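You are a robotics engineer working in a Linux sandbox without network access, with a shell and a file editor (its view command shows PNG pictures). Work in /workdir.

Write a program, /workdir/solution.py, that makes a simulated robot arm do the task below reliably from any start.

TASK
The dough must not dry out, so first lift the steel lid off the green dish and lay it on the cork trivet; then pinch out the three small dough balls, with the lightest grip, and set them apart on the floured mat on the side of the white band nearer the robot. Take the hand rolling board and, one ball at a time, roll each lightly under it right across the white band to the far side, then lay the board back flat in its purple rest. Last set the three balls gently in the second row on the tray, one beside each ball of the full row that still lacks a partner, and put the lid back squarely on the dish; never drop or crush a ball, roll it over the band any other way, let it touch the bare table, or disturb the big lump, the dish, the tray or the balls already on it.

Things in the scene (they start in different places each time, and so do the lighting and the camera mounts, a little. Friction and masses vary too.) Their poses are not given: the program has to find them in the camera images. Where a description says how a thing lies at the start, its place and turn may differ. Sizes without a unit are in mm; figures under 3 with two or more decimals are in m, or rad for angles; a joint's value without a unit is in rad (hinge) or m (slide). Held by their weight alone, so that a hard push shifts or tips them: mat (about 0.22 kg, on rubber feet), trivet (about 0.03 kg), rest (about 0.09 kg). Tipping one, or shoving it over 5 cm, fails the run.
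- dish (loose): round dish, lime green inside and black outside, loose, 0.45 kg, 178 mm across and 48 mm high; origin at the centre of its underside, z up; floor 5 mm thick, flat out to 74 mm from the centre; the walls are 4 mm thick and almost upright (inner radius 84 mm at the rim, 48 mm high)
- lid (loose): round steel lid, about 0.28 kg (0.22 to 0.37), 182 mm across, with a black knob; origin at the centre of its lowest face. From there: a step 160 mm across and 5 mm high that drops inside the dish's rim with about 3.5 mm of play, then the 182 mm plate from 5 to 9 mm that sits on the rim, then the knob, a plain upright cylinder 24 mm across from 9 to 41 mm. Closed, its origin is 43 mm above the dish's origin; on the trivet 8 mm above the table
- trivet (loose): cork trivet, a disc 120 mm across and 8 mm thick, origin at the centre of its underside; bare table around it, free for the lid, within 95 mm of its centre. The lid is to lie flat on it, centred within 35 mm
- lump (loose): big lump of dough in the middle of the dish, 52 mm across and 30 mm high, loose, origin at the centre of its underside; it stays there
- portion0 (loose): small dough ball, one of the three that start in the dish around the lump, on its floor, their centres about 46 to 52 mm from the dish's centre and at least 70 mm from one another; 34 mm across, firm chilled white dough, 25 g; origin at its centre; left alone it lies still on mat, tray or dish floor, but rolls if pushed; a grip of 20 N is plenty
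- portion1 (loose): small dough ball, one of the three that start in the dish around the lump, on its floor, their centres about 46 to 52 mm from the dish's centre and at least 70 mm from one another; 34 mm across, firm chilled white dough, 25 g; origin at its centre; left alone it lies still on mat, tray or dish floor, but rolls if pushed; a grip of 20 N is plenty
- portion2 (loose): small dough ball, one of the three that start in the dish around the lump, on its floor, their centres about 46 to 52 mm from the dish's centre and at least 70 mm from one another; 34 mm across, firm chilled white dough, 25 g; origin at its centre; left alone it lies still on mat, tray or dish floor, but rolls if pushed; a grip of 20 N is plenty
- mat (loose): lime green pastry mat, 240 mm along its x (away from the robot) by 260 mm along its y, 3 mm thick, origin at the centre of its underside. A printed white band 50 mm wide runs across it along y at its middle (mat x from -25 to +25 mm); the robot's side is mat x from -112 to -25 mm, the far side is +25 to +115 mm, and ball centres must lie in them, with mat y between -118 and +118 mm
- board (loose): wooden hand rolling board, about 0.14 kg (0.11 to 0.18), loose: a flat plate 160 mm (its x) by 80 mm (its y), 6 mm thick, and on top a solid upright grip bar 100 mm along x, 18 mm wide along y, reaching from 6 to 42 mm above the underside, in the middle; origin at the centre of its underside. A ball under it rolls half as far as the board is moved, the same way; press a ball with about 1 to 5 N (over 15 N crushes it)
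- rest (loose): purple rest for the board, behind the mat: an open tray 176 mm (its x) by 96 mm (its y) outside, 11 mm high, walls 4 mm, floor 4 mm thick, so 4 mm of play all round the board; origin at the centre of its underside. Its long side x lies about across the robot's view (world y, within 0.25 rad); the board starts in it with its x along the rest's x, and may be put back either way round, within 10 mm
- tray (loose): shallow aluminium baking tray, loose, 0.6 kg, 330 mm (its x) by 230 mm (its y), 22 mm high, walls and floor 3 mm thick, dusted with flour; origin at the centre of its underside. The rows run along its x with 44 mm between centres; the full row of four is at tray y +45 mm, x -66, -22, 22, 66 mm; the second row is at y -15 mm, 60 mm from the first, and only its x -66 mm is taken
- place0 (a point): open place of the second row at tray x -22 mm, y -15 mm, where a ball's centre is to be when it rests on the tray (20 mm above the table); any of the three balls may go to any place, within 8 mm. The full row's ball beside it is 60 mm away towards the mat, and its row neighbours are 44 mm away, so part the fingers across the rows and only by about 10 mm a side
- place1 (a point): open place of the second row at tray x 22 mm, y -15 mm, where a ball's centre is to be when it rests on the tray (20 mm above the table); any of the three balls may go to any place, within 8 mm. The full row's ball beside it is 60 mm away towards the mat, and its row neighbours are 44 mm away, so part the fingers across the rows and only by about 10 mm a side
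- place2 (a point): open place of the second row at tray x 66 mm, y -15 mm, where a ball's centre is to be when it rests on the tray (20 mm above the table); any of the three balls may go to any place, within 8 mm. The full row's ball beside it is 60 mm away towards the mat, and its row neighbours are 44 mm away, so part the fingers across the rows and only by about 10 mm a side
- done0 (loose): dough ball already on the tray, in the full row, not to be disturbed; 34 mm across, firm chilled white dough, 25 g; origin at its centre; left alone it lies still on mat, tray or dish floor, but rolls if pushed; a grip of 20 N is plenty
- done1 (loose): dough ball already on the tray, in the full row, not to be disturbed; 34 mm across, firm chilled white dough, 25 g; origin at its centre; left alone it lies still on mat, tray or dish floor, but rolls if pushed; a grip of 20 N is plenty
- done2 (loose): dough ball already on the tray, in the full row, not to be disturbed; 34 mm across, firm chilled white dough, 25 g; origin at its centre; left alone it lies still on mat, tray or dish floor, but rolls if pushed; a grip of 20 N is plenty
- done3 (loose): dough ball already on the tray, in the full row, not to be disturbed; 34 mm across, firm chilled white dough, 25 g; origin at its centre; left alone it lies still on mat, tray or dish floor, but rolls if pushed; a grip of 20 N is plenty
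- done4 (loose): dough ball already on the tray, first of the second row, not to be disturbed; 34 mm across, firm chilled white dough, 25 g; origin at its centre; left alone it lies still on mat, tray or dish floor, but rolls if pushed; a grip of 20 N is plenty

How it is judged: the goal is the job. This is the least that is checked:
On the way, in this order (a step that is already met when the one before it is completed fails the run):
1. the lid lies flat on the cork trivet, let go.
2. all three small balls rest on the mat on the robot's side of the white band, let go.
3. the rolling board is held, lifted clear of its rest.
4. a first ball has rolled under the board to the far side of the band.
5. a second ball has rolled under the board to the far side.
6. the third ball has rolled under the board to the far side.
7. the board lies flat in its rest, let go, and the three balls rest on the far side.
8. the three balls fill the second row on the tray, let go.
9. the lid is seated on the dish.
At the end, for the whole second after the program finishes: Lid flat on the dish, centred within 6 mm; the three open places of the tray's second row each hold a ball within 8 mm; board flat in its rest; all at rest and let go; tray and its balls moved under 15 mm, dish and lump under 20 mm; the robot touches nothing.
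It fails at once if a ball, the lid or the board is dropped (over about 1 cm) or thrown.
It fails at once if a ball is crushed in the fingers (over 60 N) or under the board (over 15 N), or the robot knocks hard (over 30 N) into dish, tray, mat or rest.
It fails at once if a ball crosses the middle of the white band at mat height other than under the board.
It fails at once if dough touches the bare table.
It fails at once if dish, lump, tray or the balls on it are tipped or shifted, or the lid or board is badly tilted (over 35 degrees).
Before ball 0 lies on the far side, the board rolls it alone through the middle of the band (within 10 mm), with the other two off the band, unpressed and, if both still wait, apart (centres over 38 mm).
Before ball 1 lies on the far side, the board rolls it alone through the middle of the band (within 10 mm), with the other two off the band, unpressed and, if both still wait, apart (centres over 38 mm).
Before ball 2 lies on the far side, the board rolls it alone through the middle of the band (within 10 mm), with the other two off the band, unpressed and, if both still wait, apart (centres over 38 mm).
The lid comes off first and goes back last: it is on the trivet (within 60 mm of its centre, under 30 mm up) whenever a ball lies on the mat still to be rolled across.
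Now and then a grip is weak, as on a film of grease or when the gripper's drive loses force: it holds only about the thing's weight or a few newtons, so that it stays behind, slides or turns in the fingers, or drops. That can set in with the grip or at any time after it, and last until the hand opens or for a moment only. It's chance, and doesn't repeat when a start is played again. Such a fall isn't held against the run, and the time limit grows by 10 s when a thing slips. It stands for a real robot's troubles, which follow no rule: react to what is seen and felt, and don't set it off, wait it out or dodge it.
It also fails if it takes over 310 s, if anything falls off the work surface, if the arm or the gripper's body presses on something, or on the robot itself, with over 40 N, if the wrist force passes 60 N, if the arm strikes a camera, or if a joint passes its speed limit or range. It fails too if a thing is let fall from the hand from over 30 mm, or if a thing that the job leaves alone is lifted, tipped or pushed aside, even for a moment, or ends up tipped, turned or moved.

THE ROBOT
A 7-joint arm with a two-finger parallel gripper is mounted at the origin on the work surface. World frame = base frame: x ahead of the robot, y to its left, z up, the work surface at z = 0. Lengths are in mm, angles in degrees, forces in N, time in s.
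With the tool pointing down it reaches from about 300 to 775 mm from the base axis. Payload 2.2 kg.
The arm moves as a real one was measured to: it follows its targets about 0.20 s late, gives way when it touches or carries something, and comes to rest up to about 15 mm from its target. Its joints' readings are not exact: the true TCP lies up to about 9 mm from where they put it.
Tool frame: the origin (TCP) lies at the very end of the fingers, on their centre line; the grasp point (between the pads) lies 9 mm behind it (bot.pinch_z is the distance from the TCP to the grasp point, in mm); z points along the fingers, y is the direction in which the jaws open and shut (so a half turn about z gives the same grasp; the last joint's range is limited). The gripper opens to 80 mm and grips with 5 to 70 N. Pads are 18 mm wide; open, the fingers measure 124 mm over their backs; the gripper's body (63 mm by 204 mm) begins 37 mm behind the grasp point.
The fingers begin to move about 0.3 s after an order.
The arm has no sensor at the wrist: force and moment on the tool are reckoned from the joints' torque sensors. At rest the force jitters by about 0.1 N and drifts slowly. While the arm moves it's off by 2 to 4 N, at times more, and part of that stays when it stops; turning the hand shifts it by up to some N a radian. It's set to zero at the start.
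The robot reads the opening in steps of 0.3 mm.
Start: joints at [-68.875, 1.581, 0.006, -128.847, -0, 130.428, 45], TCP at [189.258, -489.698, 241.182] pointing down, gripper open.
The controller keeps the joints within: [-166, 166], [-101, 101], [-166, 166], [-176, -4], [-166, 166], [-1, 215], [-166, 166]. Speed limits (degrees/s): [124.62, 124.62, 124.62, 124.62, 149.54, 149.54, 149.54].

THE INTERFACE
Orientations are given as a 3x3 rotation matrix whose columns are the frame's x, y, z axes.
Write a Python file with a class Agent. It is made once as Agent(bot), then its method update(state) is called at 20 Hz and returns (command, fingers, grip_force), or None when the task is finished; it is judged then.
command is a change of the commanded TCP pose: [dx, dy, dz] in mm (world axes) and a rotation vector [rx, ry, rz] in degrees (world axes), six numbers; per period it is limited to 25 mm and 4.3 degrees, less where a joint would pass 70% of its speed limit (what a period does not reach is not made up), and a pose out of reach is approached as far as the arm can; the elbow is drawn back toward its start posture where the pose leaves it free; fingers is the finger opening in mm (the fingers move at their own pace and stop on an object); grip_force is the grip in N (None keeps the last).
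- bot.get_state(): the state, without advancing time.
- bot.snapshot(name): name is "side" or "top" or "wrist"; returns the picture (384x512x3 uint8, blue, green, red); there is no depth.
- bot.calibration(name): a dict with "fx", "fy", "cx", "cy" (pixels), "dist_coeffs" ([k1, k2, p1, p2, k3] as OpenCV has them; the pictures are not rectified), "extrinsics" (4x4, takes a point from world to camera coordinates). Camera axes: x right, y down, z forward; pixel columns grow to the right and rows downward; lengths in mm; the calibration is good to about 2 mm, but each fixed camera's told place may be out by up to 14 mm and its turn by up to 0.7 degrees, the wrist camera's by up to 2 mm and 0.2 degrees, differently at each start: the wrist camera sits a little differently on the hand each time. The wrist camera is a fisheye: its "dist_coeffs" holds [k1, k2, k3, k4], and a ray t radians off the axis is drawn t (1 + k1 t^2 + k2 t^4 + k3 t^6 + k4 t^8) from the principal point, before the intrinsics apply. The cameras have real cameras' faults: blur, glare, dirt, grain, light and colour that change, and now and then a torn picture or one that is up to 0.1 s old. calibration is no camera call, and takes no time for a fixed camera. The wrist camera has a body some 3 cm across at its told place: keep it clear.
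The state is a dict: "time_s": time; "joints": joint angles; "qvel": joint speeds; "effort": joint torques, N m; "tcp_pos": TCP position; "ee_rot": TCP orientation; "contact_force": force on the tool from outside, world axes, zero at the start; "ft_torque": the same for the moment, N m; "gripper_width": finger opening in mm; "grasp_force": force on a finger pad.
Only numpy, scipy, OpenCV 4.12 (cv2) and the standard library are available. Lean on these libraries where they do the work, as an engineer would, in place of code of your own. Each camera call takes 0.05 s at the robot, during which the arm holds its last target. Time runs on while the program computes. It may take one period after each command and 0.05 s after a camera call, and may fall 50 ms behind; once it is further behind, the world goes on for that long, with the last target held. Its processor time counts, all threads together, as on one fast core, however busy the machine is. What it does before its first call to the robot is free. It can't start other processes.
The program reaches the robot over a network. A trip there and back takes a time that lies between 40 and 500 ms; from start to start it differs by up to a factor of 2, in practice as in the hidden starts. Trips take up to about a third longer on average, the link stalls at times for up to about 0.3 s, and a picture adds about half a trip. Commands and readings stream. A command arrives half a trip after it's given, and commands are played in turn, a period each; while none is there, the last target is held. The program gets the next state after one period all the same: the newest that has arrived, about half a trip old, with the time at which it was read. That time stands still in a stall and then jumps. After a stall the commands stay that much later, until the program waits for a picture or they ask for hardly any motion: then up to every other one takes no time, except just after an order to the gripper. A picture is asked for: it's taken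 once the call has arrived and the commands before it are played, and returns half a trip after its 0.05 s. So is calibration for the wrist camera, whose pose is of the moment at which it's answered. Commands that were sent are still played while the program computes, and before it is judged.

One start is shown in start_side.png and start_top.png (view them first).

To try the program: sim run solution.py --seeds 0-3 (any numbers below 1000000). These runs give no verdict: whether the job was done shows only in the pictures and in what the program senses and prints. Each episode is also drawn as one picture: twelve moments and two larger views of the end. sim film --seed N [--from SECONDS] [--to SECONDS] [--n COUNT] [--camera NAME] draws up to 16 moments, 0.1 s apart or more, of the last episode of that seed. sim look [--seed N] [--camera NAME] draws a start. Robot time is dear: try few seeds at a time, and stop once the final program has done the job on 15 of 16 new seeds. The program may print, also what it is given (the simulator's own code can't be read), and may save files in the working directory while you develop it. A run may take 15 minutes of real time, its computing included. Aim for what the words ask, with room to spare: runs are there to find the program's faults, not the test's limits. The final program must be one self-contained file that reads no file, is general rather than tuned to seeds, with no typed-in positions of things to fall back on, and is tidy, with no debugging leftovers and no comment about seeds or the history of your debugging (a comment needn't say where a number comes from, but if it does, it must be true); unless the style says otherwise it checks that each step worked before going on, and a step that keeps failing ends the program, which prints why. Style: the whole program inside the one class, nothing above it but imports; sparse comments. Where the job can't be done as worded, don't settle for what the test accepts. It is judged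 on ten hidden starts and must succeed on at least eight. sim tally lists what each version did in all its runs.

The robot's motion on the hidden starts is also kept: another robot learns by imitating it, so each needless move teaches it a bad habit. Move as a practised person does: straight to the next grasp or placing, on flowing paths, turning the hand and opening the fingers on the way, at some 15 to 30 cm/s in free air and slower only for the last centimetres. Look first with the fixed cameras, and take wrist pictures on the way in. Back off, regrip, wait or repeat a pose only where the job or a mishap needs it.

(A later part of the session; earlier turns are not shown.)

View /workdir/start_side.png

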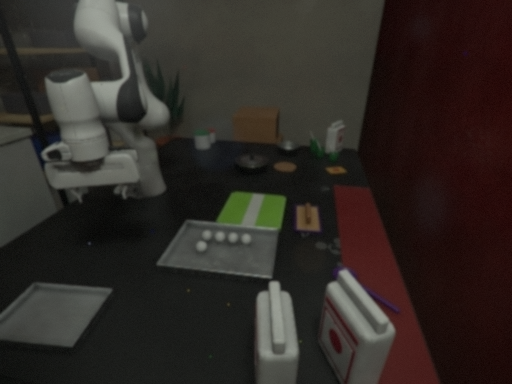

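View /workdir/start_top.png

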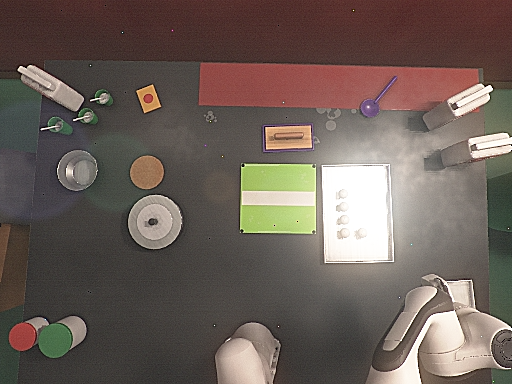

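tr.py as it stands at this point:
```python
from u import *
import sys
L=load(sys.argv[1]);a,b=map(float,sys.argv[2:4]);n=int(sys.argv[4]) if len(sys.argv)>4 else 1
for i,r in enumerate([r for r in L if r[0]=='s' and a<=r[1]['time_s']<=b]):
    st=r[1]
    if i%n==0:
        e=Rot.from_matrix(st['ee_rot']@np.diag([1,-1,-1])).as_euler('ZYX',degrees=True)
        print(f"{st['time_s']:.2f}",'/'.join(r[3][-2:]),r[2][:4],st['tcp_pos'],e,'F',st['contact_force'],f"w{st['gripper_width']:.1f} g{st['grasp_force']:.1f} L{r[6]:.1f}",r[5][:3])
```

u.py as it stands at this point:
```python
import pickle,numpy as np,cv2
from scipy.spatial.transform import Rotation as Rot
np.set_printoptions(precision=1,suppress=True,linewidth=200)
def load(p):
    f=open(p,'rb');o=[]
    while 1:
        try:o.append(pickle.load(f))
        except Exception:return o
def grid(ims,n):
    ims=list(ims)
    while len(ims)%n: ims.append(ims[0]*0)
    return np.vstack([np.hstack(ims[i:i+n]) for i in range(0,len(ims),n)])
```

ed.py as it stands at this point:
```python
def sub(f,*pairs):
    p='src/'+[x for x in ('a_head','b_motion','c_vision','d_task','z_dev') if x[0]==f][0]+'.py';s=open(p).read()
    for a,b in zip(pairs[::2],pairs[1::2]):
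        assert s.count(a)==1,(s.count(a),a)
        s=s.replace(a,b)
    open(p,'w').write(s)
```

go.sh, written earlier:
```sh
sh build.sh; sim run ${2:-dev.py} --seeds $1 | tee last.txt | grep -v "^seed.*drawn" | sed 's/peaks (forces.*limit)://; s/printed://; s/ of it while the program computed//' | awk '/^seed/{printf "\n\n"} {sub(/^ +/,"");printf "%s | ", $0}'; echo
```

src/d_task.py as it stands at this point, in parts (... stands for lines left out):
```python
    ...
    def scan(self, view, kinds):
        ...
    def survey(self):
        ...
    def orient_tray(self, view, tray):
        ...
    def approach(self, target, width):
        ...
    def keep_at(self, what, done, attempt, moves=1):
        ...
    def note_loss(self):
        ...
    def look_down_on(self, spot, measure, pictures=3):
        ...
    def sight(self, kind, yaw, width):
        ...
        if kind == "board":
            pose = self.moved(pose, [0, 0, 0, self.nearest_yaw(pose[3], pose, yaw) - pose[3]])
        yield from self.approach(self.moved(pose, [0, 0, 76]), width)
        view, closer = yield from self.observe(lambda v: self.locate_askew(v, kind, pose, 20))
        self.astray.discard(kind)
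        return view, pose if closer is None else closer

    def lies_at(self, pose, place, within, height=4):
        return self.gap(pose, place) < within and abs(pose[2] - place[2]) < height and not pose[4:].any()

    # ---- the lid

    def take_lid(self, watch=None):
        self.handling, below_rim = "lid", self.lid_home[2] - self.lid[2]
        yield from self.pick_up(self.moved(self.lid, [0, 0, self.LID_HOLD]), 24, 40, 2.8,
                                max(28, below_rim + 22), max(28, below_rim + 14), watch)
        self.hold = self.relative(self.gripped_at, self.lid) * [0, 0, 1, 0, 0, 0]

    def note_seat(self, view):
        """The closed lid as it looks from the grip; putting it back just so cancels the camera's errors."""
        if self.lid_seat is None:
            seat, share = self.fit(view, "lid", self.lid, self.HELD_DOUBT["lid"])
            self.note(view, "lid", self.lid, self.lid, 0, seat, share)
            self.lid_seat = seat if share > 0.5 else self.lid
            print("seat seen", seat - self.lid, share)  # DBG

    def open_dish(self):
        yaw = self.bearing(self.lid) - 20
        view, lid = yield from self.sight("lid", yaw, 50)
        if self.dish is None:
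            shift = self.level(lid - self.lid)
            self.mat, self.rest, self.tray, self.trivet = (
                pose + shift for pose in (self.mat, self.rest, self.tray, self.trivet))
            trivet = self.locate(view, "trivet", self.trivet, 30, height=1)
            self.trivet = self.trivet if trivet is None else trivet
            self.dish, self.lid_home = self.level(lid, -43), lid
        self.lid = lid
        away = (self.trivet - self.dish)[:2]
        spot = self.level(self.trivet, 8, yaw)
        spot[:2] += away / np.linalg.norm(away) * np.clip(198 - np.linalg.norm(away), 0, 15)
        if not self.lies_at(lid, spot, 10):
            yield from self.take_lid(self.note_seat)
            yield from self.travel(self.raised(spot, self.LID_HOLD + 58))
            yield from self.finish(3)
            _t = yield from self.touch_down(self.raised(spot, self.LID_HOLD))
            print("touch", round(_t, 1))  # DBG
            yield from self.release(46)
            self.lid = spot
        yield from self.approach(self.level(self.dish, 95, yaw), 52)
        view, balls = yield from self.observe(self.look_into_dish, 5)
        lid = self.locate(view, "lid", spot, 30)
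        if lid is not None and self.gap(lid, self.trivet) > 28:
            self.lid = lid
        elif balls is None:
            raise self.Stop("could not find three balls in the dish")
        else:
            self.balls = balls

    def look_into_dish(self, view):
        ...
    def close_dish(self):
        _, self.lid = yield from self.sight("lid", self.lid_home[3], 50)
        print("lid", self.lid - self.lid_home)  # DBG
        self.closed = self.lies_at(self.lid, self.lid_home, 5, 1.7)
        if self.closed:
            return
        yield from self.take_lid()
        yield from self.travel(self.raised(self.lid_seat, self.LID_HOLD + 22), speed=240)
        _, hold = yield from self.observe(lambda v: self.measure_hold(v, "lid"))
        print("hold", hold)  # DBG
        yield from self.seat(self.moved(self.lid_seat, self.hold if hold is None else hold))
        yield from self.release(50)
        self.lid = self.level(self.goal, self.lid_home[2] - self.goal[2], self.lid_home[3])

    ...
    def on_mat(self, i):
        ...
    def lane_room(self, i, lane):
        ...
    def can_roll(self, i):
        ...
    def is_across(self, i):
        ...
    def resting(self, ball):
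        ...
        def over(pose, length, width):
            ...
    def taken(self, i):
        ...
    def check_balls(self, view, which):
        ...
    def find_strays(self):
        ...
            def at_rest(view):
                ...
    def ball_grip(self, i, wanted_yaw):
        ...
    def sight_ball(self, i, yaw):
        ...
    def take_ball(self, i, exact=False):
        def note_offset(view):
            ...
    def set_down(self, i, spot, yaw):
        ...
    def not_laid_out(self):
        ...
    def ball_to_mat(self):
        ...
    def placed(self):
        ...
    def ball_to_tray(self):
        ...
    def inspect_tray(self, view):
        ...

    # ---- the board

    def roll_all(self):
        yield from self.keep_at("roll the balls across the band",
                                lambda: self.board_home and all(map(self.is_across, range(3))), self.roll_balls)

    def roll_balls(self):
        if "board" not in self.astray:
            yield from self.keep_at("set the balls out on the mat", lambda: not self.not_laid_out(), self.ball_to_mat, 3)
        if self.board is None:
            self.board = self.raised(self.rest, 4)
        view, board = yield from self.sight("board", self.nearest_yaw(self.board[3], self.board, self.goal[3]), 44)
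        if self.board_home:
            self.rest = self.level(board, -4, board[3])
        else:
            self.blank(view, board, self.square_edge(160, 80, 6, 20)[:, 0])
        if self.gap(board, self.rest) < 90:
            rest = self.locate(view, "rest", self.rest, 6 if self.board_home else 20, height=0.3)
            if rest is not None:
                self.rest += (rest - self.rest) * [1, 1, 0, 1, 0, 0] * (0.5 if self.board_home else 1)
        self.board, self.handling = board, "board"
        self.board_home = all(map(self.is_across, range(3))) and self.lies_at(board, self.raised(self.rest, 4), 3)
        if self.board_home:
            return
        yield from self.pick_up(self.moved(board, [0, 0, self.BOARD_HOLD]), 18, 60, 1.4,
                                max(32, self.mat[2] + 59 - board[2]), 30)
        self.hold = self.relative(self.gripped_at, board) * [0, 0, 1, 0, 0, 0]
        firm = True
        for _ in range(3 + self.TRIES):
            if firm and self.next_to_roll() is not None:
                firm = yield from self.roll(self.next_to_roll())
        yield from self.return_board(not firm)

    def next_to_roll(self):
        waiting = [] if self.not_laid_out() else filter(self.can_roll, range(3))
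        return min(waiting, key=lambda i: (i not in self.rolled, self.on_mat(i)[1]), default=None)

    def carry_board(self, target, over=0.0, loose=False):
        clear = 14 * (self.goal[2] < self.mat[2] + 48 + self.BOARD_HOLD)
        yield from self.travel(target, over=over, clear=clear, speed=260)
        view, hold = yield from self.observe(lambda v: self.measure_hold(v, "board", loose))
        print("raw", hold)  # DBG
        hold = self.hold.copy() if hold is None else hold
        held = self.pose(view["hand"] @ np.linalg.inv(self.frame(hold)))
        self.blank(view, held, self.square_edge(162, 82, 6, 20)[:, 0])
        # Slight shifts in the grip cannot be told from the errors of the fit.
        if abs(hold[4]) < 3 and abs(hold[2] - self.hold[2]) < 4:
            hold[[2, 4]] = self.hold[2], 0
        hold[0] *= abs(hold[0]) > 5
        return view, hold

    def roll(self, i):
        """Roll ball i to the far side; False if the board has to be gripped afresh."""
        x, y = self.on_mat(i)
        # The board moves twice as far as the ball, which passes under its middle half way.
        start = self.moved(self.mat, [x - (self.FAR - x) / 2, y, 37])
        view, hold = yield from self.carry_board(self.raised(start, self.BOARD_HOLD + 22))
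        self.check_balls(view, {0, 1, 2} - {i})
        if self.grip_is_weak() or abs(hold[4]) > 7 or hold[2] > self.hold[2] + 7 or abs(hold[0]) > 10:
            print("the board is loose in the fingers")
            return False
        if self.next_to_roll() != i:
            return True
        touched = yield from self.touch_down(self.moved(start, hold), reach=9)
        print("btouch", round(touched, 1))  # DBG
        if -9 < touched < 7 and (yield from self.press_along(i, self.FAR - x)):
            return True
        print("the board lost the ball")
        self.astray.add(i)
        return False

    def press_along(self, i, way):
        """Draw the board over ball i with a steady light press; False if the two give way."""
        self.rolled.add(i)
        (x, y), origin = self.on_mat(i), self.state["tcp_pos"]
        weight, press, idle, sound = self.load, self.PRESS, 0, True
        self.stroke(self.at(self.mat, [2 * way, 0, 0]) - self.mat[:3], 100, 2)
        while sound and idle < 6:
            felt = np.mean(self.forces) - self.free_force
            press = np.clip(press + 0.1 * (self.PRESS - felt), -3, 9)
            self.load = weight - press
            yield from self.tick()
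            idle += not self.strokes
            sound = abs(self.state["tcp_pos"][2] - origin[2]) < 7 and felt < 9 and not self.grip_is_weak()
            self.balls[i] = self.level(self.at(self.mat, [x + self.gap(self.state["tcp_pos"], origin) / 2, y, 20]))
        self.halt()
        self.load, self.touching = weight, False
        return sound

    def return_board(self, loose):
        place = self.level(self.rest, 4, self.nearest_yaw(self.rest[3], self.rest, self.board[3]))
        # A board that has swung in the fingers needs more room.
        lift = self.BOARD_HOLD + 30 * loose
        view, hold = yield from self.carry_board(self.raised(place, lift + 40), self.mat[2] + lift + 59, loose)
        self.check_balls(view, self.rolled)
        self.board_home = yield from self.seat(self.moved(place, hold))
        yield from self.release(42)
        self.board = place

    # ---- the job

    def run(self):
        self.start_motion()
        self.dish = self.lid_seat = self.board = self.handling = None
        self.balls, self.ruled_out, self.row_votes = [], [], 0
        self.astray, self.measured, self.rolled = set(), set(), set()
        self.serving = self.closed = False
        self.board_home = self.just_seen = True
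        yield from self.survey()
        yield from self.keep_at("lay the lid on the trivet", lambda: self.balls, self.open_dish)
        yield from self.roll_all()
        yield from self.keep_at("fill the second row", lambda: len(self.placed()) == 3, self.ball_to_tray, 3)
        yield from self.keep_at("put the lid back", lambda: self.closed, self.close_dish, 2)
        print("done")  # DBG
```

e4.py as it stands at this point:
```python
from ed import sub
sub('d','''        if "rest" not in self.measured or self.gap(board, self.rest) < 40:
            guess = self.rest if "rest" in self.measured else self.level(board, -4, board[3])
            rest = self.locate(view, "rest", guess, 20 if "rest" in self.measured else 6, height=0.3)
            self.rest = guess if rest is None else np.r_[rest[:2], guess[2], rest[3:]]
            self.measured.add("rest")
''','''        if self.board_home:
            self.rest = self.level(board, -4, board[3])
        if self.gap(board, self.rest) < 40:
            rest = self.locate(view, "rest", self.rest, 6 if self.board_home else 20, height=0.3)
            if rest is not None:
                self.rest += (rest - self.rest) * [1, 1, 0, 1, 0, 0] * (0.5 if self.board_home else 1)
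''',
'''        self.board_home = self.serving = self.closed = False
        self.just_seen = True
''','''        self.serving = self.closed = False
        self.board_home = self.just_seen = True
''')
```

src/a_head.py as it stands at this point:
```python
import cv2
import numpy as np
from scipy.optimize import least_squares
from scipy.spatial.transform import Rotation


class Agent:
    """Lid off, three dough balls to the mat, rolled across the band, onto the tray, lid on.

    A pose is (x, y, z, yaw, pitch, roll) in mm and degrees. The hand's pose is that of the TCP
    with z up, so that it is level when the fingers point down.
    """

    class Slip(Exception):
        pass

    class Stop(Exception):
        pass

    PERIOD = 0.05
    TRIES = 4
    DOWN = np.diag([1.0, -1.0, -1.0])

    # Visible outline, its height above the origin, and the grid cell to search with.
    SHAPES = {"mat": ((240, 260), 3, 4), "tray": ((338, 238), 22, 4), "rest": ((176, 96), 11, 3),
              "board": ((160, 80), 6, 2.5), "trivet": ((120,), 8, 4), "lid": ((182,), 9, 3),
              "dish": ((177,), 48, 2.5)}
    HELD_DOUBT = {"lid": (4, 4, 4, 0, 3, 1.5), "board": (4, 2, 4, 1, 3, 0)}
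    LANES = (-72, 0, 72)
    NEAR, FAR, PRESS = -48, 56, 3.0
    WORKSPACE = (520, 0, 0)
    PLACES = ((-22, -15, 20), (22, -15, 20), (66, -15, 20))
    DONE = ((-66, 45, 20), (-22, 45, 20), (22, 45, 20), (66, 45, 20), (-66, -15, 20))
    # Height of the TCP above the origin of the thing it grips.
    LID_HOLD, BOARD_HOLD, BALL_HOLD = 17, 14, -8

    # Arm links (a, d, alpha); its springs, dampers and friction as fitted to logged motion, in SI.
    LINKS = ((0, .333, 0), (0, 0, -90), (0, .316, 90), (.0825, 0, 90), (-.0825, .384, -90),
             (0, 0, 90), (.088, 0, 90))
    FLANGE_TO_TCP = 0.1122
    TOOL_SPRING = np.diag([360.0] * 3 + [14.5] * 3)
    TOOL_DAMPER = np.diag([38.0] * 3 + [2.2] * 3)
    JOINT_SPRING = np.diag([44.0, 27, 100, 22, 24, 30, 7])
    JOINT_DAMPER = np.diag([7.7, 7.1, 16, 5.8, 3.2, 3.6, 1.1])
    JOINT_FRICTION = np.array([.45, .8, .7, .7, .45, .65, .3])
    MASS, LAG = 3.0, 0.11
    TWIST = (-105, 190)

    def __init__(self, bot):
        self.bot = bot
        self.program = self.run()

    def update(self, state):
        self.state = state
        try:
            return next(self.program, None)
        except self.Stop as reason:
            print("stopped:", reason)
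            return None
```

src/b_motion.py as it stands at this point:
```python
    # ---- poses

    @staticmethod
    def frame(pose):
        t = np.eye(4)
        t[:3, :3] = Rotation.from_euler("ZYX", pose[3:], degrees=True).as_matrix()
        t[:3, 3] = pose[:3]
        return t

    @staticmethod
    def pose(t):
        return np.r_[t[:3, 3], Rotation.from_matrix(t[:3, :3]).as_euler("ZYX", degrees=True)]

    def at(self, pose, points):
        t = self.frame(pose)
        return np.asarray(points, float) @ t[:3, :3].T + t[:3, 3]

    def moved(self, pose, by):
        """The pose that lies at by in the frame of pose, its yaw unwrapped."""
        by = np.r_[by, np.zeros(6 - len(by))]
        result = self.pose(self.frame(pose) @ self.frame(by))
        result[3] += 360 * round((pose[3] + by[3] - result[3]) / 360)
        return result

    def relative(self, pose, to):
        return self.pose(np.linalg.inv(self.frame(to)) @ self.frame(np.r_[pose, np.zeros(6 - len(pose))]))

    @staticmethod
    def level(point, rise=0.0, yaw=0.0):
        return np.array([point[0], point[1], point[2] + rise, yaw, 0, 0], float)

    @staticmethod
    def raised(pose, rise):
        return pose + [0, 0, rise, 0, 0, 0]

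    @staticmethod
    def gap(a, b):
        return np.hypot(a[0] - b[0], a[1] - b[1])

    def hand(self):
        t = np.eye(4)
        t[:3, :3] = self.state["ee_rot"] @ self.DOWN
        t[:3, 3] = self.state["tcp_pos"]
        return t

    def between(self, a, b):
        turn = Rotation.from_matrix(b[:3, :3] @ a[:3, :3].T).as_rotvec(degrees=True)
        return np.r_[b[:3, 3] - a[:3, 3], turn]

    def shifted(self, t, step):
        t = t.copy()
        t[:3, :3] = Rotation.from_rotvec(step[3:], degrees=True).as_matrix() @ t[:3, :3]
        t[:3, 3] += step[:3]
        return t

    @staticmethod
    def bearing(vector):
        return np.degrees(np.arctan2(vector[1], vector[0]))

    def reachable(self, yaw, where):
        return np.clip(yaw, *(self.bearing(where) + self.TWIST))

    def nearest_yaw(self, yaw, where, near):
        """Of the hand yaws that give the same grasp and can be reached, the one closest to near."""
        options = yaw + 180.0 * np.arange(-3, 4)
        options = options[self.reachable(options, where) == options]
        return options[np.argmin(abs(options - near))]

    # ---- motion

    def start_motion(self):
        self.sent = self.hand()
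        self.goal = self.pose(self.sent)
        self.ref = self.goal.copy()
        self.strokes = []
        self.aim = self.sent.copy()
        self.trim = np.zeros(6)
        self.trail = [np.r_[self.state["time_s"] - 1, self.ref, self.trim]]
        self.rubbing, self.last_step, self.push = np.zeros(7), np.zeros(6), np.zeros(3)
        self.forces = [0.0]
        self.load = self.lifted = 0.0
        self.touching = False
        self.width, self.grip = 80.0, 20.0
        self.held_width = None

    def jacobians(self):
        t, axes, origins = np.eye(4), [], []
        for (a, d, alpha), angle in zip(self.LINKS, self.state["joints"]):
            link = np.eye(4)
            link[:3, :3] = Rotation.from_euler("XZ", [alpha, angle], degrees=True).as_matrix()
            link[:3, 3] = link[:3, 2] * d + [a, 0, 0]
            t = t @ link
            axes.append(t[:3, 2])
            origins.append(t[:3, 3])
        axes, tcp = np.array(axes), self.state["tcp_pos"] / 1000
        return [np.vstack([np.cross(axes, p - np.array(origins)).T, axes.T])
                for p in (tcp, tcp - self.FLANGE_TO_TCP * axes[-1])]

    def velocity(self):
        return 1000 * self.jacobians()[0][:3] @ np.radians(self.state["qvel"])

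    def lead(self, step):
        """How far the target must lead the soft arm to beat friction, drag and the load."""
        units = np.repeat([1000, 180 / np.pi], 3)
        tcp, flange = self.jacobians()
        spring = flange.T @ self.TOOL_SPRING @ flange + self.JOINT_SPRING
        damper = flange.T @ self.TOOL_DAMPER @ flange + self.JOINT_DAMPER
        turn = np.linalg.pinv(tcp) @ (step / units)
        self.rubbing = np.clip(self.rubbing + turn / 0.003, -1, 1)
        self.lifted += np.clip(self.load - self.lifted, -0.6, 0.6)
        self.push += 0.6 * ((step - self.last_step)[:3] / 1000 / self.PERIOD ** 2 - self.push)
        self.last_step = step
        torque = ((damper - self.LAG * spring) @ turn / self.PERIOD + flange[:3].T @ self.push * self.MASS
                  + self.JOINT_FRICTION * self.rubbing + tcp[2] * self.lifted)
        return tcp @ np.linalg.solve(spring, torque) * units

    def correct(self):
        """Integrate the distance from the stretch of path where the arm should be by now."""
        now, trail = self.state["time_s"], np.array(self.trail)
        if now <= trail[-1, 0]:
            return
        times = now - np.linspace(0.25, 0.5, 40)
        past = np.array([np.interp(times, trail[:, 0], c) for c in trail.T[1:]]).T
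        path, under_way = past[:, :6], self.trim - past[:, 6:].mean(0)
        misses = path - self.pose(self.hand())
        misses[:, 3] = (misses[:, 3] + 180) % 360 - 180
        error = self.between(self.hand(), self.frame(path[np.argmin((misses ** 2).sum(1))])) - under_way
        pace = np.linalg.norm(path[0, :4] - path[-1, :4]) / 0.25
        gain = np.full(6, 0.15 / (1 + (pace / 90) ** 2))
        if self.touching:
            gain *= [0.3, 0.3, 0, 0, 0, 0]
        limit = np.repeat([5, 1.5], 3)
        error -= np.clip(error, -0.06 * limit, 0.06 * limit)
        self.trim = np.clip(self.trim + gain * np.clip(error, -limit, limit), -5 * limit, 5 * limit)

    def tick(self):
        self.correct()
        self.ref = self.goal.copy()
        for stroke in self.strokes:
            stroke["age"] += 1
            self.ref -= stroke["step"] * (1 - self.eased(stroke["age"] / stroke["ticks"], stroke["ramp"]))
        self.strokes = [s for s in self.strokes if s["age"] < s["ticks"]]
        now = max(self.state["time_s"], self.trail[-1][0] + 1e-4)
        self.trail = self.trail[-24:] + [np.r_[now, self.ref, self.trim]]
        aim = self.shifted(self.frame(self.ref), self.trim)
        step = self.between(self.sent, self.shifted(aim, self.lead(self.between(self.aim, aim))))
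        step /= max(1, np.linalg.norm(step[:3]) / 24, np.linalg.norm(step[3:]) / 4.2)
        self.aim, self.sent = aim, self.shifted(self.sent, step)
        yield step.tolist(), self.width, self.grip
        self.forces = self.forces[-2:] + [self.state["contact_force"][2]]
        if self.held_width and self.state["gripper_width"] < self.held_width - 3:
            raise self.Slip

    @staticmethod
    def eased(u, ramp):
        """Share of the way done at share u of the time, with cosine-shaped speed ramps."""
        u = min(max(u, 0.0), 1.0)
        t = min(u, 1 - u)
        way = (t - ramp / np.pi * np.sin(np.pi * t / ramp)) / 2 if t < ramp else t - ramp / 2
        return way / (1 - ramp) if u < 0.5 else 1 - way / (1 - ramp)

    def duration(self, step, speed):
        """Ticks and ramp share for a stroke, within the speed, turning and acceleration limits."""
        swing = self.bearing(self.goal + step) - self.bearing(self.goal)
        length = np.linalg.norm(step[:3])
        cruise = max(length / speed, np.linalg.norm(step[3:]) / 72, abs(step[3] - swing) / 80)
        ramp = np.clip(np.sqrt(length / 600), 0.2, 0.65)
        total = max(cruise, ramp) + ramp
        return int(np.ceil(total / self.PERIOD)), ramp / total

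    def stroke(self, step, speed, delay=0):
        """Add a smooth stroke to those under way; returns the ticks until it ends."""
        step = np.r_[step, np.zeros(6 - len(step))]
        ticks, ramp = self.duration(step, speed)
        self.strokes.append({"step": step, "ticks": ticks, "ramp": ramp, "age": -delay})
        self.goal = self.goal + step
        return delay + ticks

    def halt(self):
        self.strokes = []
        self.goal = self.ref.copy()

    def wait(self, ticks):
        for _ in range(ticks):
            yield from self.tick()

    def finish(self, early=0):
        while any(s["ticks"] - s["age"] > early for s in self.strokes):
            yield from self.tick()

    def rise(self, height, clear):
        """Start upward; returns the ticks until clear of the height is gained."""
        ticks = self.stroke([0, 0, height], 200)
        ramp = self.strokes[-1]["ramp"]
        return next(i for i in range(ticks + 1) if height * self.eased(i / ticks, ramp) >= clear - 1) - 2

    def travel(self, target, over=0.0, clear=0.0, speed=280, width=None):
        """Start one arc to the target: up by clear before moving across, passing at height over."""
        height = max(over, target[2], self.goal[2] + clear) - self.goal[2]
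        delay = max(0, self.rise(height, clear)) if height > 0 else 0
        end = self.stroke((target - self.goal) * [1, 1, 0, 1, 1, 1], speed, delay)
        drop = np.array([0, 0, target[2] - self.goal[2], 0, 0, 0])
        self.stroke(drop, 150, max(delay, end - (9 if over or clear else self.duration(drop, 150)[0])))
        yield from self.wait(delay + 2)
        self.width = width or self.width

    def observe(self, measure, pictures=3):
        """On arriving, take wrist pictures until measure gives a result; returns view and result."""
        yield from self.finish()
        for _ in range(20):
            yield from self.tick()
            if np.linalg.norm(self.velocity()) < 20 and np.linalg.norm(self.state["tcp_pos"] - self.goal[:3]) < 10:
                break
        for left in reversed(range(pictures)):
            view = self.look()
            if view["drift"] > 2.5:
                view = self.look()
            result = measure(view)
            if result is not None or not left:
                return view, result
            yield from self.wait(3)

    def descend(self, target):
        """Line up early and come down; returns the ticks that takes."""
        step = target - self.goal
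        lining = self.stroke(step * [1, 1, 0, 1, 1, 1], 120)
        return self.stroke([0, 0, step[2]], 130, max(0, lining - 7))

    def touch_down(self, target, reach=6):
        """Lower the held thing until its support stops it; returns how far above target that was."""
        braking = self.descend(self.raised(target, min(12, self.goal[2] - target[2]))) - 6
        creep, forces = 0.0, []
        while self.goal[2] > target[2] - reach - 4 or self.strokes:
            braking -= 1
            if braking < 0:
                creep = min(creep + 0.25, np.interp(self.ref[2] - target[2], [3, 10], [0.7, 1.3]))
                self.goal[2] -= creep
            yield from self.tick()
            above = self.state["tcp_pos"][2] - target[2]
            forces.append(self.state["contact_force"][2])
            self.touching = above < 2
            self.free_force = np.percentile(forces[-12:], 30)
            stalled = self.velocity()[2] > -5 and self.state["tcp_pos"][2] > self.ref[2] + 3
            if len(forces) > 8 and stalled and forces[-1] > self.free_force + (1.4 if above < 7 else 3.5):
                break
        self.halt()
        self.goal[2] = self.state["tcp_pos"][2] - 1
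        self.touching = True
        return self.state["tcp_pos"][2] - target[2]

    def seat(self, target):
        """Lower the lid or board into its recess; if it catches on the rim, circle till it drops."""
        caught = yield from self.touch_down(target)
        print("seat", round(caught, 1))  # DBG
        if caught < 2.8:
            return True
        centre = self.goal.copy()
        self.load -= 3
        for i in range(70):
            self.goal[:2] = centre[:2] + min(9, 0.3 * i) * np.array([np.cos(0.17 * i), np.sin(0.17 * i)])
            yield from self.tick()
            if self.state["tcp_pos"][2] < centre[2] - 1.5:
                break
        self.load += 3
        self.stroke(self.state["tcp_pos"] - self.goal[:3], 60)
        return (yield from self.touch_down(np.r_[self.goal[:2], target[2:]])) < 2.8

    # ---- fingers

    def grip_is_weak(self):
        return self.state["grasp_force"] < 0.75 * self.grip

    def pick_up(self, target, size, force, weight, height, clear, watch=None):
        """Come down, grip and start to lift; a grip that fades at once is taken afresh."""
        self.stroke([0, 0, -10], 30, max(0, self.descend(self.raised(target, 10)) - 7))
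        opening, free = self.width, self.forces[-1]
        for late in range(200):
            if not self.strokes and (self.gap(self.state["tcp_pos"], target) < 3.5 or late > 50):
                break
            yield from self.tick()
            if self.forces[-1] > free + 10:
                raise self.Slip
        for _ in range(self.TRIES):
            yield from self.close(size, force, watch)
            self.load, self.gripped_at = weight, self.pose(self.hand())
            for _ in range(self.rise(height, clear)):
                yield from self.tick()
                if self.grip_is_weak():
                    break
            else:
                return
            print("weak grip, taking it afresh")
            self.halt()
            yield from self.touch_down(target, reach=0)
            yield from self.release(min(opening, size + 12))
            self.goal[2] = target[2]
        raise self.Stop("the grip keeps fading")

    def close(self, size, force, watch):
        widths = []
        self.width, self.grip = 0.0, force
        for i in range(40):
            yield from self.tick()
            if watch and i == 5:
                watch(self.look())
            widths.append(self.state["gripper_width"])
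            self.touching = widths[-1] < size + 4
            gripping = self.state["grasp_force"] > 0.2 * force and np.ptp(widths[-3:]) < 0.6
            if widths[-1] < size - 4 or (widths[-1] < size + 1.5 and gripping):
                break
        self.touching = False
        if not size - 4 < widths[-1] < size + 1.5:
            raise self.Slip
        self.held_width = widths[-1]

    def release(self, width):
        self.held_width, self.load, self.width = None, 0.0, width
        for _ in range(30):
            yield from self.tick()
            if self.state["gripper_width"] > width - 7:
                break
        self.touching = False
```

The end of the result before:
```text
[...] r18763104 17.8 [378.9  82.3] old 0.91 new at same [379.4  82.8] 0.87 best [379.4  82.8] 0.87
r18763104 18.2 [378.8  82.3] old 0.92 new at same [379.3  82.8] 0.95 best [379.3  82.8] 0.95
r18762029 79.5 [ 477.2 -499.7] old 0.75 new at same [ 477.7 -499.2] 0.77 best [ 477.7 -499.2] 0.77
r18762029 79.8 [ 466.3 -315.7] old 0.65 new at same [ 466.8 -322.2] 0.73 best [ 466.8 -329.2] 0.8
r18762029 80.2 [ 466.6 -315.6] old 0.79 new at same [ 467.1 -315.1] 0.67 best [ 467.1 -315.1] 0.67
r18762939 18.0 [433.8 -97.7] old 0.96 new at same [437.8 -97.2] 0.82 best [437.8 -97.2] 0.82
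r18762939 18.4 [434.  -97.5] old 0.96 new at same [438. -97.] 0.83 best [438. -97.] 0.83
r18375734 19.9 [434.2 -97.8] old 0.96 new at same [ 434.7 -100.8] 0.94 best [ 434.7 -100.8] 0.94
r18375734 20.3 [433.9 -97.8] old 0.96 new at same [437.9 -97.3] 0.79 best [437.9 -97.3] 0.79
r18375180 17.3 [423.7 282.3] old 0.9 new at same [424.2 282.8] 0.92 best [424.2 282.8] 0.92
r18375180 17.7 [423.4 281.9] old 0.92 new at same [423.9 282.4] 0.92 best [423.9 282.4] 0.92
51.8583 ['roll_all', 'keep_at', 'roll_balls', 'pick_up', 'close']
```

```bash
cd /workdir && python3 tr.py d/r19343507.pkl 49.6 53 2; python3 - <<'EOF'
from u import *
S=[r for r in load('d/r19343507.pkl') if r[0]=='s']
F=np.array([r[1]['contact_force'] for r in S]);n=np.linalg.norm(F-np.array([np.median(F[max(0,i-10):i+10],0) for i in range(len(F))]),axis=1)
for k in np.argsort(-n)[:6]: print(round(S[k][1]['time_s'],2),S[k][3][-3:],F[k].round(1),S[k][1]['tcp_pos'].round(1))
EOF
```

```text
49.60 observe/finish [659.  -29.6  78.9  86.3] [611.2 -14.2  78.5] [83.6 -0.  -0. ] F [ 2.  -2.1  0.8] w44.0 g0.0 L0.0 [-2.9 -0.7  7.2]
49.70 observe/finish [667.4 -32.1  78.9  86.8] [632.9 -20.7  77.9] [84.7 -0.2  0. ] F [ 2.6 -2.8 -0.1] w44.0 g0.0 L0.0 [-2.9 -0.7  7.2]
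49.80 observe/finish [670.8 -33.1  78.9  87. ] [649.4 -26.2  76.9] [85.6 -0.3  0. ] F [ 2.8 -2.7  0.1] w44.0 g0.0 L0.0 [-2.9 -0.7  7.2]
49.81 observe/finish [671.3 -33.3  78.9  87. ] [650.5 -26.6  76.9] [85.6 -0.3  0. ] F [ 3.4 -2.8 -0. ] w44.0 g0.0 L0.0 [-2.9 -0.7  7.3]
50.00 sight/observe [671.3 -33.3  78.9  87. ] [666.  -32.   75.5] [86.4 -0.5  0.1] F [ 3.5 -2.6  0.3] w44.0 g0.0 L0.0 [-2.9 -0.7  7.6]
50.10 roll_balls/pick_up [671.3 -33.3  78.9  87. ] [668.5 -32.3  75.3] [86.6 -0.5  0.1] F [ 3.2 -2.3  0.4] w44.0 g0.0 L0.0 [-2.8 -0.9  8.1]
50.41 roll_balls/pick_up [672.3 -34.5  77.8  87.5] [670.7 -32.1  77. ] [86.8 -0.4 -0.1] F [ 3.  -1.9 -0.1] w44.0 g0.0 L0.0 [-2.7 -1.1  8.4]
50.51 roll_balls/pick_up [674.2 -36.9  71.2  88.3] [670.9 -32.3  77.3] [86.9 -0.3 -0.1] F [ 3.2 -1.7 -0.3] w44.0 g0.0 L0.0 [-2.7 -1.2  8.6]
50.61 roll_balls/pick_up [675.2 -38.1  59.7  88.8] [671.5 -33.4  77.4] [87.3 -0.1 -0.2] F [ 3.1 -1.7  0.9] w44.0 g0.0 L0.0 [-2.7 -1.2  8.8]
50.71 roll_balls/pick_up [675.3 -38.1  47.   88.8] [672.8 -35.3  74.6] [88.   0.  -0.1] F [ 3.  -1.8  2.7] w44.0 g0.0 L0.0 [-2.7 -1.2  8.8]
50.81 roll_balls/pick_up [675.3 -38.1  35.1  88.8] [673.7 -37.   66.9] [88.4  0.  -0. ] F [ 3.4 -1.6  2.7] w44.0 g0.0 L0.0 [-2.5 -1.2  8.8]
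50.91 roll_balls/pick_up [675.3 -38.1  28.7  88.8] [674.1 -37.9  55.7] [88.5  0.  -0. ] F [ 3.1 -3.   2.3] w44.0 g0.0 L0.0 [-2.4 -1.2  8.8]
51.01 roll_balls/pick_up [675.3 -38.1  25.8  88.8] [674.3 -38.3  43.4] [88.6 -0.  -0.1] F [ 2.8 -3.3  1.4] w44.0 g0.0 L0.0 [-2.4 -1.2  8.8]
51.11 roll_balls/pick_up [675.3 -38.1  24.4  88.8] [674.5 -38.3  33.6] [88.6 -0.1 -0.1] F [ 2.9 -3.   0.7] w44.0 g0.0 L0.0 [-2.4 -1.2  8.8]
51.21 pick_up/close [675.3 -38.1  24.3  88.8] [674.4 -38.1  27.6] [88.6 -0.1 -0.1] F [ 2.9 -2.5  0.7] w44.0 g0.0 L0.0 [-2.3 -1.2  8.8]
51.31 pick_up/close [675.3 -38.1  24.3  88.8] [674.3 -38.   24.7] [88.6 -0.2 -0.1] F [ 3.1 -3.1  0.7] w44.0 g0.0 L0.0 [-2.2 -1.2  8.8]
51.41 pick_up/close [675.3 -38.1  24.3  88.8] [674.4 -37.8  24. ] [88.6 -0.2 -0.1] F [ 2.9 -3.   1.1] w44.0 g0.0 L0.0 [-2.1 -1.2  8.8]
51.51 pick_up/close [675.3 -38.1  24.3  88.8] [674.7 -37.8  24.2] [88.6 -0.2 -0.1] F [ 2.7 -3.   1.1] w44.0 g0.0 L0.0 [-2.1 -1.2  8.8]
51.61 pick_up/close [675.3 -38.1  24.3  88.8] [675.  -37.9  24.4] [88.7 -0.1 -0.1] F [ 2.8 -2.9  0.9] w41.2 g0.0 L0.0 [-2.1 -1.2  8.8]
51.71 pick_up/close [675.3 -38.1  24.3  88.8] [675.  -38.   24.5] [88.8 -0.1 -0.1] F [ 2.7 -2.9  0.8] w32.4 g0.0 L0.0 [-2.1 -1.2  8.8]
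51.81 pick_up/close [675.3 -38.1  24.3  88.8] [675.  -38.1  24.5] [88.8 -0.1 -0.1] F [ 2.8 -3.1  0.5] w22.5 g0.0 L0.0 [-2.1 -1.2  8.8]
51.91 pick_up/close [675.3 -38.1  24.3  88.8] [675.2 -38.1  24.5] [88.8 -0.  -0.1] F [ 2.2 -3.   1.3] w17.6 g59.9 L0.0 [-2.1 -1.2  8.8]
52.01 roll_balls/pick_up [675.3 -38.1  25.8  88.8] [675.2 -38.1  24.5] [88.8 -0.  -0.1] F [ 2.5 -3.   0.7] w17.6 g59.9 L1.4 [-2.1 -1.2  8.8]
52.11 roll_balls/pick_up [675.3 -38.1  34.7  88.8] [675.2 -38.1  24.5] [88.9 -0.  -0.1] F [ 2.4 -3.   0.4] w17.6 g59.9 L1.4 [-2.1 -1.2  8.8]
52.20 travel/wait [675.2 -38.1  50.8  88.8] [675.4 -38.1  24.7] [88.9 -0.  -0.2] F [ 2.5 -3.2 -1.5] w17.6 g59.9 L1.4 [-2.1 -1.2  8.8]
52.31 observe/finish [673.7 -38.4  67.   88.4] [675.7 -38.2  28.4] [89.   0.  -0.1] F [ 2.9 -3.  -3.3] w17.6 g59.9 L1.4 [-2.1 -1.2  8.8]
52.41 observe/finish [668.2 -39.3  75.8  87. ] [676.1 -38.2  39.1] [89.   0.1 -0. ] F [ 2.5 -3.1 -3.1] w17.6 g59.9 L1.4 [-2.2 -1.2  8.8]
52.51 observe/finish [657.3 -41.   77.4  84.2] [675.2 -38.   54.2] [88.8  0.   0.1] F [ 3.5 -3.3 -2.8] w17.6 g59.9 L1.4 [-2.2 -1.2  8.8]
52.61 observe/finish [640.4 -43.7  77.4  79.9] [671.7 -37.8  67.5] [87.6 -0.   0. ] F [ 3.6 -3.3 -1.7] w17.6 g59.9 L1.4 [-2.1 -1.2  8.8]
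52.71 observe/finish [618.5 -47.2  77.4  74.3] [662.4 -38.4  74.4] [85.3 -0.   0.2] F [ 4.6 -3.5 -1.8] w17.6 g59.9 L1.4 [-2.  -1.3  9. ]
52.80 observe/finish [593.7 -51.2  77.4  68. ] [649.4 -41.1  76.6] [82.1  0.2  0.4] F [ 3.8 -2.7 -1.7] w17.6 g59.9 L1.4 [-1.9 -1.4  9.1]
52.91 observe/finish [568.3 -55.3  77.4  61.5] [628.7 -46.2  77.3] [76.9  0.4  0.4] F [ 3.2 -4.4 -1.9] w17.6 g59.9 L1.4 [-1.8 -1.4  9.1]
109.34 ['close_dish', 'seat', 'touch_down'] [-0.9 -4.6  3.8] [393.9 281.2  62.8]
51.86 ['roll_balls', 'pick_up', 'close'] [-0.  -2.7  6.1] [675.  -38.1  24.5]
9.22 ['keep_at', 'note_loss', 'release'] [ 4.5 -5.1  6. ] [575.4 371.6  53.8]
47.44 ['ball_to_mat', 'set_down', 'release'] [ 0.9 -2.8  5.6] [381.9  53.3  15.2]
39.73 ['ball_to_mat', 'set_down', 'release'] [ 0.5 -2.6  5.4] [384.3 -18.8  15.5]
39.78 ['ball_to_mat', 'set_down', 'release'] [ 0.5 -2.8  5.1] [384.5 -18.6  15.5]
```

```bash
cd /workdir && python3 - <<'EOF'
s=open('src/d_task.py').read()
a=s.index('    def lies_at(');b=s.index('    def open_dish(')
s=s[:a]+'''    def lies_at(self, pose, place, within, height=4):
        return self.gap(pose, place) < within and abs(pose[2] - place[2]) < height and not pose[4:].any()

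    def take(self, kind, height, clear):
        """Pick up the lid or the board.

        The first time, its seat is measured from the grip: setting it back just so cancels the
        errors of camera and arm.
        """
        pose, (rise, size, force, weight) = getattr(self, kind), self.GRIPS[kind]

        def note_seat(view):
            seat, share = self.fit(view, kind, pose, self.HELD_DOUBT[kind])
            self.note(view, kind, pose, pose, 0, seat, share)
            self.seats.setdefault(kind, seat if share > 0.5 else pose)
            print("seat seen", self.relative(seat, pose), round(share, 2))  # DBG

        self.handling = kind
        yield from self.pick_up(self.moved(pose, [0, 0, rise]), size, force, weight, height, clear,
                                None if kind in self.seats else note_seat)
        self.hold = self.relative(self.gripped_at, pose) * [0, 0, 1, 0, 0, 0]

    def check_hold(self, kind, loose=False):
        view, hold = yield from self.observe(lambda v: self.measure_hold(v, kind, loose))
        print("hold", hold)  # DBG
        self.hold = self.hold if hold is None else hold
        return view

    # ---- the lid

    def take_lid(self):
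        below_rim = self.lid_home[2] - self.lid[2]
        yield from self.take("lid", max(28, below_rim + 22), max(28, below_rim + 14))

'''+s[b:]
a=s.index('    def roll_balls(');b=s.index('    def press_along(')
s=s[:a]+'''    def roll_balls(self):
        if "board" not in self.astray:
            yield from self.keep_at("set the balls out on the mat", lambda: not self.not_laid_out(), self.ball_to_mat, 3)
        yaw = self.nearest_yaw(self.board[3], self.board, self.goal[3])
        view, self.board = yield from self.sight("board", yaw, 44)
        self.follow_rest(view)
        self.board_home = all(map(self.is_across, range(3))) and self.lies_at(self.board, self.raised(self.rest, 4), 4.5)
        if self.board_home:
            return
        yield from self.take("board", max(32, self.mat[2] + 59 - self.board[2]), 30)
        firm = True
        for _ in range(3 + self.TRIES):
            if firm and self.next_to_roll() is not None:
                firm = yield from self.roll(self.next_to_roll())
        yield from self.return_board(not firm)

    def follow_rest(self, view):
        """Measure the rest; if a mishap has shoved it, the board's seat moves with it."""
        first = "board" not in self.seats
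        if first:
            self.rest = self.level(self.board, -4, self.board[3])
        if self.gap(self.board, self.rest) < 90:
            rest = self.locate(view, "rest", self.rest, 6 if first else 20, height=0.3)
            if rest is not None:
                rest[2] = self.rest[2]
                if not first and self.gap(rest, self.rest) + abs(rest[3] - self.rest[3]) > 3:
                    self.seats["board"] = self.moved(rest, self.relative(self.seats["board"], self.rest))
                self.rest = rest

    def next_to_roll(self):
        waiting = [] if self.not_laid_out() else filter(self.can_roll, range(3))
        return min(waiting, key=lambda i: (i not in self.rolled, self.on_mat(i)[1]), default=None)

    def carry_board(self, target, balls, over=0.0, loose=False):
        """Carry the board to the target, and there check its hold and the balls."""
        clear = 14 * (self.goal[2] < self.mat[2] + 48 + self.BOARD_HOLD)
        yield from self.travel(target, over=over, clear=clear, speed=260)
        view = yield from self.check_hold("board", loose)
        held = self.pose(view["hand"] @ np.linalg.inv(self.frame(self.hold)))
        self.blank(view, held, self.square_edge(162, 82, 6, 20)[:, 0])
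        self.check_balls(view, balls)

    def roll(self, i):
        """Roll ball i to the far side; False if the board has to be gripped afresh."""
        x, y = self.on_mat(i)
        # The board moves twice as far as the ball, which passes under its middle half way.
        start = self.moved(self.mat, [x - (self.FAR - x) / 2, y, 37])
        yield from self.carry_board(self.raised(start, self.BOARD_HOLD + 22), {0, 1, 2} - {i})
        slid, _, height, _, pitch, _ = self.hold
        if self.grip_is_weak() or abs(pitch) > 7 or height > self.BOARD_HOLD + 10 or abs(slid) > 10:
            print("the board is loose in the fingers")
            return False
        if self.next_to_roll() != i:
            return True
        target = self.moved(start, [0, 0, height, 0, pitch * (abs(pitch) > 3)])
        touched = yield from self.touch_down(target, reach=9)
        print("btouch", round(touched, 1))  # DBG
        if -9 < touched < 7 and (yield from self.press_along(i, self.FAR - x)):
            return True
        print("the board lost the ball")
        self.astray.add(i)
        return False

'''+s[b:]
a=s.index('    def return_board(');b=s.index('    # ---- the job')
s=s[:a]+'''    def return_board(self, loose):
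        # A board that has swung in the fingers needs more room.
        seat, lift = self.seats["board"], self.BOARD_HOLD + 30 * loose
        yield from self.carry_board(self.level(seat, lift + 40, seat[3]), self.rolled, self.mat[2] + lift + 59, loose)
        self.board_home = yield from self.seat(self.moved(seat, self.hold))
        yield from self.release(42)
        self.board = self.level(seat, 0, seat[3])

'''+s[b:]
open('src/d_task.py','w').write(s)
from ed import sub
sub('d','self.take_lid(self.note_seat)','self.take_lid()',
'''        yield from self.travel(self.raised(self.lid_seat, self.LID_HOLD + 22), speed=240)
        _, hold = yield from self.observe(lambda v: self.measure_hold(v, "lid"))
        print("hold", hold)  # DBG
        yield from self.seat(self.moved(self.lid_seat, self.hold if hold is None else hold))
''','''        seat = self.seats["lid"]
        yield from self.travel(self.level(seat, self.LID_HOLD + 22, seat[3]), speed=240)
        yield from self.check_hold("lid")
        yield from self.seat(self.moved(seat, self.hold))
''',
'self.lid_home, 5, 1.7)','self.lid_home, 6, 1.7)',
'''        self.dish = self.lid_seat = self.board = self.handling = None
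''','''        self.dish = self.handling = None
        self.seats = {}
''',
'''pose + shift for pose in (self.mat, self.rest, self.tray, self.trivet))
''','''pose + shift for pose in (self.mat, self.rest, self.tray, self.trivet))
            self.board = self.raised(self.rest, 4)
''',
'''        self.serving = self.closed = False
        self.board_home = self.just_seen = True
''','''        self.board_home = self.serving = self.closed = False
        self.just_seen = True
''')
sub('a','''BALL_HOLD = 17, 14, -8
''','''BALL_HOLD = 17, 14, -8
    # That height, the width and force of the grip, and the weight.
    GRIPS = {"lid": (LID_HOLD, 24, 40, 2.8), "board": (BOARD_HOLD, 18, 60, 1.4)}
''')
sub('b','np.linalg.norm(self.velocity()) < 20','np.linalg.norm(self.velocity()) < 14',
'''            if self.state["tcp_pos"][2] < centre[2] - 1.5:
                break
        self.load += 3
        self.stroke(self.state["tcp_pos"] - self.goal[:3], 60)
''','''            if self.state["tcp_pos"][2] < centre[2] - 1.5:
                centre[:3] = self.state["tcp_pos"]
                break
        self.load += 3
        self.stroke(centre - self.goal, 60)
''')
EOF
sh go.sh 19-22
```

```text


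seed 19: ran (103.47 s, 0.52 s) | {'wrist_N': 5.18, 'joint_speed': 0.55} |  | LOG d/r19664835.pkl | [479.1  20.7   0.    1.5   0.    0. ] [710.  -33.2   0.   99.    0.    0. ] [612. 328.   0.   0.   0.   0.] [ 516.1 -312.4    0.     4.9    0.     0. ] [394. 291.  43.   0.   0.   0.] 0.84064084 [] | seat seen [-1.7  1.6  0.6 -0.  -1.2 -0.6] 0.88 | touch 0.2 | touch 0.0 | touch -1.4 | touch -0.9 | seat seen [-1.8 -0.   0.2  0.1 -0.7  0. ] 1.0 | weak grip, taking it afresh | seat seen [-1.9  1.2 -0.1 -0.2 -0.9 -0. ] 1.0 | weak grip, taking it afresh | seat seen [-1.7  1.3 -0.1 -0.2 -1.  -0. ] 1.0 | hold [ 1.6 -1.  14.9  0.3  0.7  0. ] | btouch -2.2 | hold [ 1.5 -0.9 16.7  0.2  1.7  0. ] | btouch -4.2 | hold [ 1.7 -1.  16.7  0.1  2.7  0. ] | btouch -3.8 | hold [ 1.6 -0.9 16.7  0.3  1.9  0. ] | seat 0.2 | done balls [-0.9  1.3  0.8  1. ] | touch -0.3 | touch -0.3 | touch -0.6 | done balls [0.5 1.5 1.4 1. ] | tray [-22.  -15.4] | tray [ 66.9 -13.6] | tray [ 23.3 -13.8] | lid [224.2  38.5 -33.7   0.    0.    0. ] | hold [ 1.9 -0.8 16.1  0.   0.7  0.7] | seat 0.5 | lid [ 0.2 -0.1  0.   0.   0.   0. ] | done | 

seed 20: ran (100.68 s, 0.47 s) | {'wrist_N': 4.8, 'joint_speed': 0.54} |  | LOG d/r19665815.pkl | [440.3 -13.5   0.    3.2   0.    0. ] [662.  -60.2   0.   84.    0.    0. ] [564. 384.   0.   0.   0.   0.] [ 459.2 -328.     0.     0.7    0.     0. ] [400. 306.  43.   0.   0.   0.] 0.4885323 [] | seat seen [-1.5  1.1  0.5  0.  -1.2 -0.5] 0.9 | touch 2.2 | touch 0.3 | touch -1.9 | touch -1.9 | seat seen [ 1.9 -0.  -1.5  0.2  1.4 -0. ] 1.0 | hold [-2.2  0.4 15.8 -0.2 -1.4  0. ] | btouch -1.3 | hold [-2.3  0.3 16.  -0.1 -1.5  0. ] | btouch -1.7 | hold [-1.4 -0.  16.8 -0.4  1.4 -0. ] | btouch -2.4 | hold [-2.3  0.4 15.9 -0.3 -1.6  0. ] | seat -0.2 | done balls [ 0.5  1.2 -0.4  1.9  0.2  0.2] | touch -0.1 | touch 0.4 | touch -0.1 | done balls [ 0.1  1.8  0.8  0.5 -0.6  0.4] | tray [ 23.4 -14.1] | tray [ 67.4 -13.1] | tray [-21.2 -15. ] | lid [177.2  86.5 -33.8  -0.    0.    0.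 ] | hold [ 1.8  0.2 16.1  0.   1.   1. ] | seat 0.5 | lid [ 0.6 -2.1 -0.4 -0.   0.   0. ] | done | 

seed 21: ran (101.9 s, 0.49 s) | {'wrist_N': 3.78, 'joint_speed': 0.53} |  | LOG d/r19665442.pkl | [450.7  23.9   0.   -0.6   0.    0. ] [675.7  36.4   0.   96.    0.    0. ] [576. 440.   0.   0.   0.   0.] [ 445.7 -287.     0.     7.     0.     0. ] [415. 297.  43.   0.   0.   0.] 0.8065625 [] | seat seen [-1.7  2.   0.6 -0.  -1.  -0.6] 0.9 | touch 3.7 | touch 0.2 | touch -1.4 | touch -1.5 | seat seen [ 1.5  0.4 -2.2  0.2  1.  -0. ] 1.0 | hold [-2.4 -0.  19.8  0.  -1.5 -0. ] | btouch -0.5 | hold [-2.6 -0.1 20.  -0.1 -2.1  0. ] | btouch -0.9 | hold [-2.7  0.1 19.9  0.  -2.2 -0. ] | btouch -0.5 | hold [-2.7 -0.1 19.9  0.1 -1.6 -0. ] | seat 0.4 | done balls [-0.3 -0.2 -1.2  0.1 -0.2  0.7 11.4  8.8] | touch -0.6 | touch -0.5 | weak grip, taking it afresh | touch -1.1 | done balls [-0.   0.8 -0.8  3.8 -2.   0.4] | tray [ 26.8 -14.8] | tray [-19.1 -15.7] | tray [ 69.9 -14.2] | lid [159.4 143.6 -33.7  -0.    0.    0. ] | hold [ 2.   0.3 15.9  0.   1.2  0.9] | seat 0.3 | lid [ 0.1 -0.2 -0.1 -0.   0.   0. ] | done | 

seed 22: ran (104.18 s, 0.52 s) | {'wrist_N': 4.45, 'joint_speed': 0.53} |  | LOG d/r19664327.pkl | [435.2 -72.1   0.    1.7   0.    0. ] [657. -89.   0.  78.   0.   0.] [596. 364.   0.   0.   0.   0.] [ 448.  -335.4    0.    -2.     0.     0. ] [373. 273.  43.   0.   0.   0.] 0.6193707 [] | seat seen [-1.5  1.2  0.5  0.  -1.3 -0.5] 0.92 | touch 2.1 | touch -0.3 | touch -1.7 | weak grip, taking it afresh | weak grip, taking it afresh | touch -2.1 | seat seen [ 1.3  0.2 -1.5  0.3  1.1  0. ] 1.0 | hold [-1.   0.5 15.4 -0.2 -1.1  0. ] | btouch -1.1 | hold [-1.   0.5 15.5 -0.2 -1.3  0. ] | btouch -1.5 | hold [-0.6  0.3 15.4 -0.5 -0.  -0. ] | btouch -1.3 | hold [-1.4  0.5 15.6 -0.1 -1.   0. ] | seat -0.0 | done balls [-0.3  3.  -0.8  1.3 11.7  5. ] | touch 1.0 | touch 1.2 | weak grip, taking it afresh | touch 1.2 | done balls [ 0.5  0.4  0.7  2.1 -1.2  1.8] | tray [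 23.2 -13.9] | tray [ 67.4 -13.1] | tray [-21.3 -15.2] | lid [226.5  97.8 -33.6   0.    0.    0. ] | hold [ 2.2  0.2 16.3  0.   1.1  1. ] | seat 0.3 | lid [ 0.6 -1.  -0.1  0.   0.   0. ] | done | 4 run |
```

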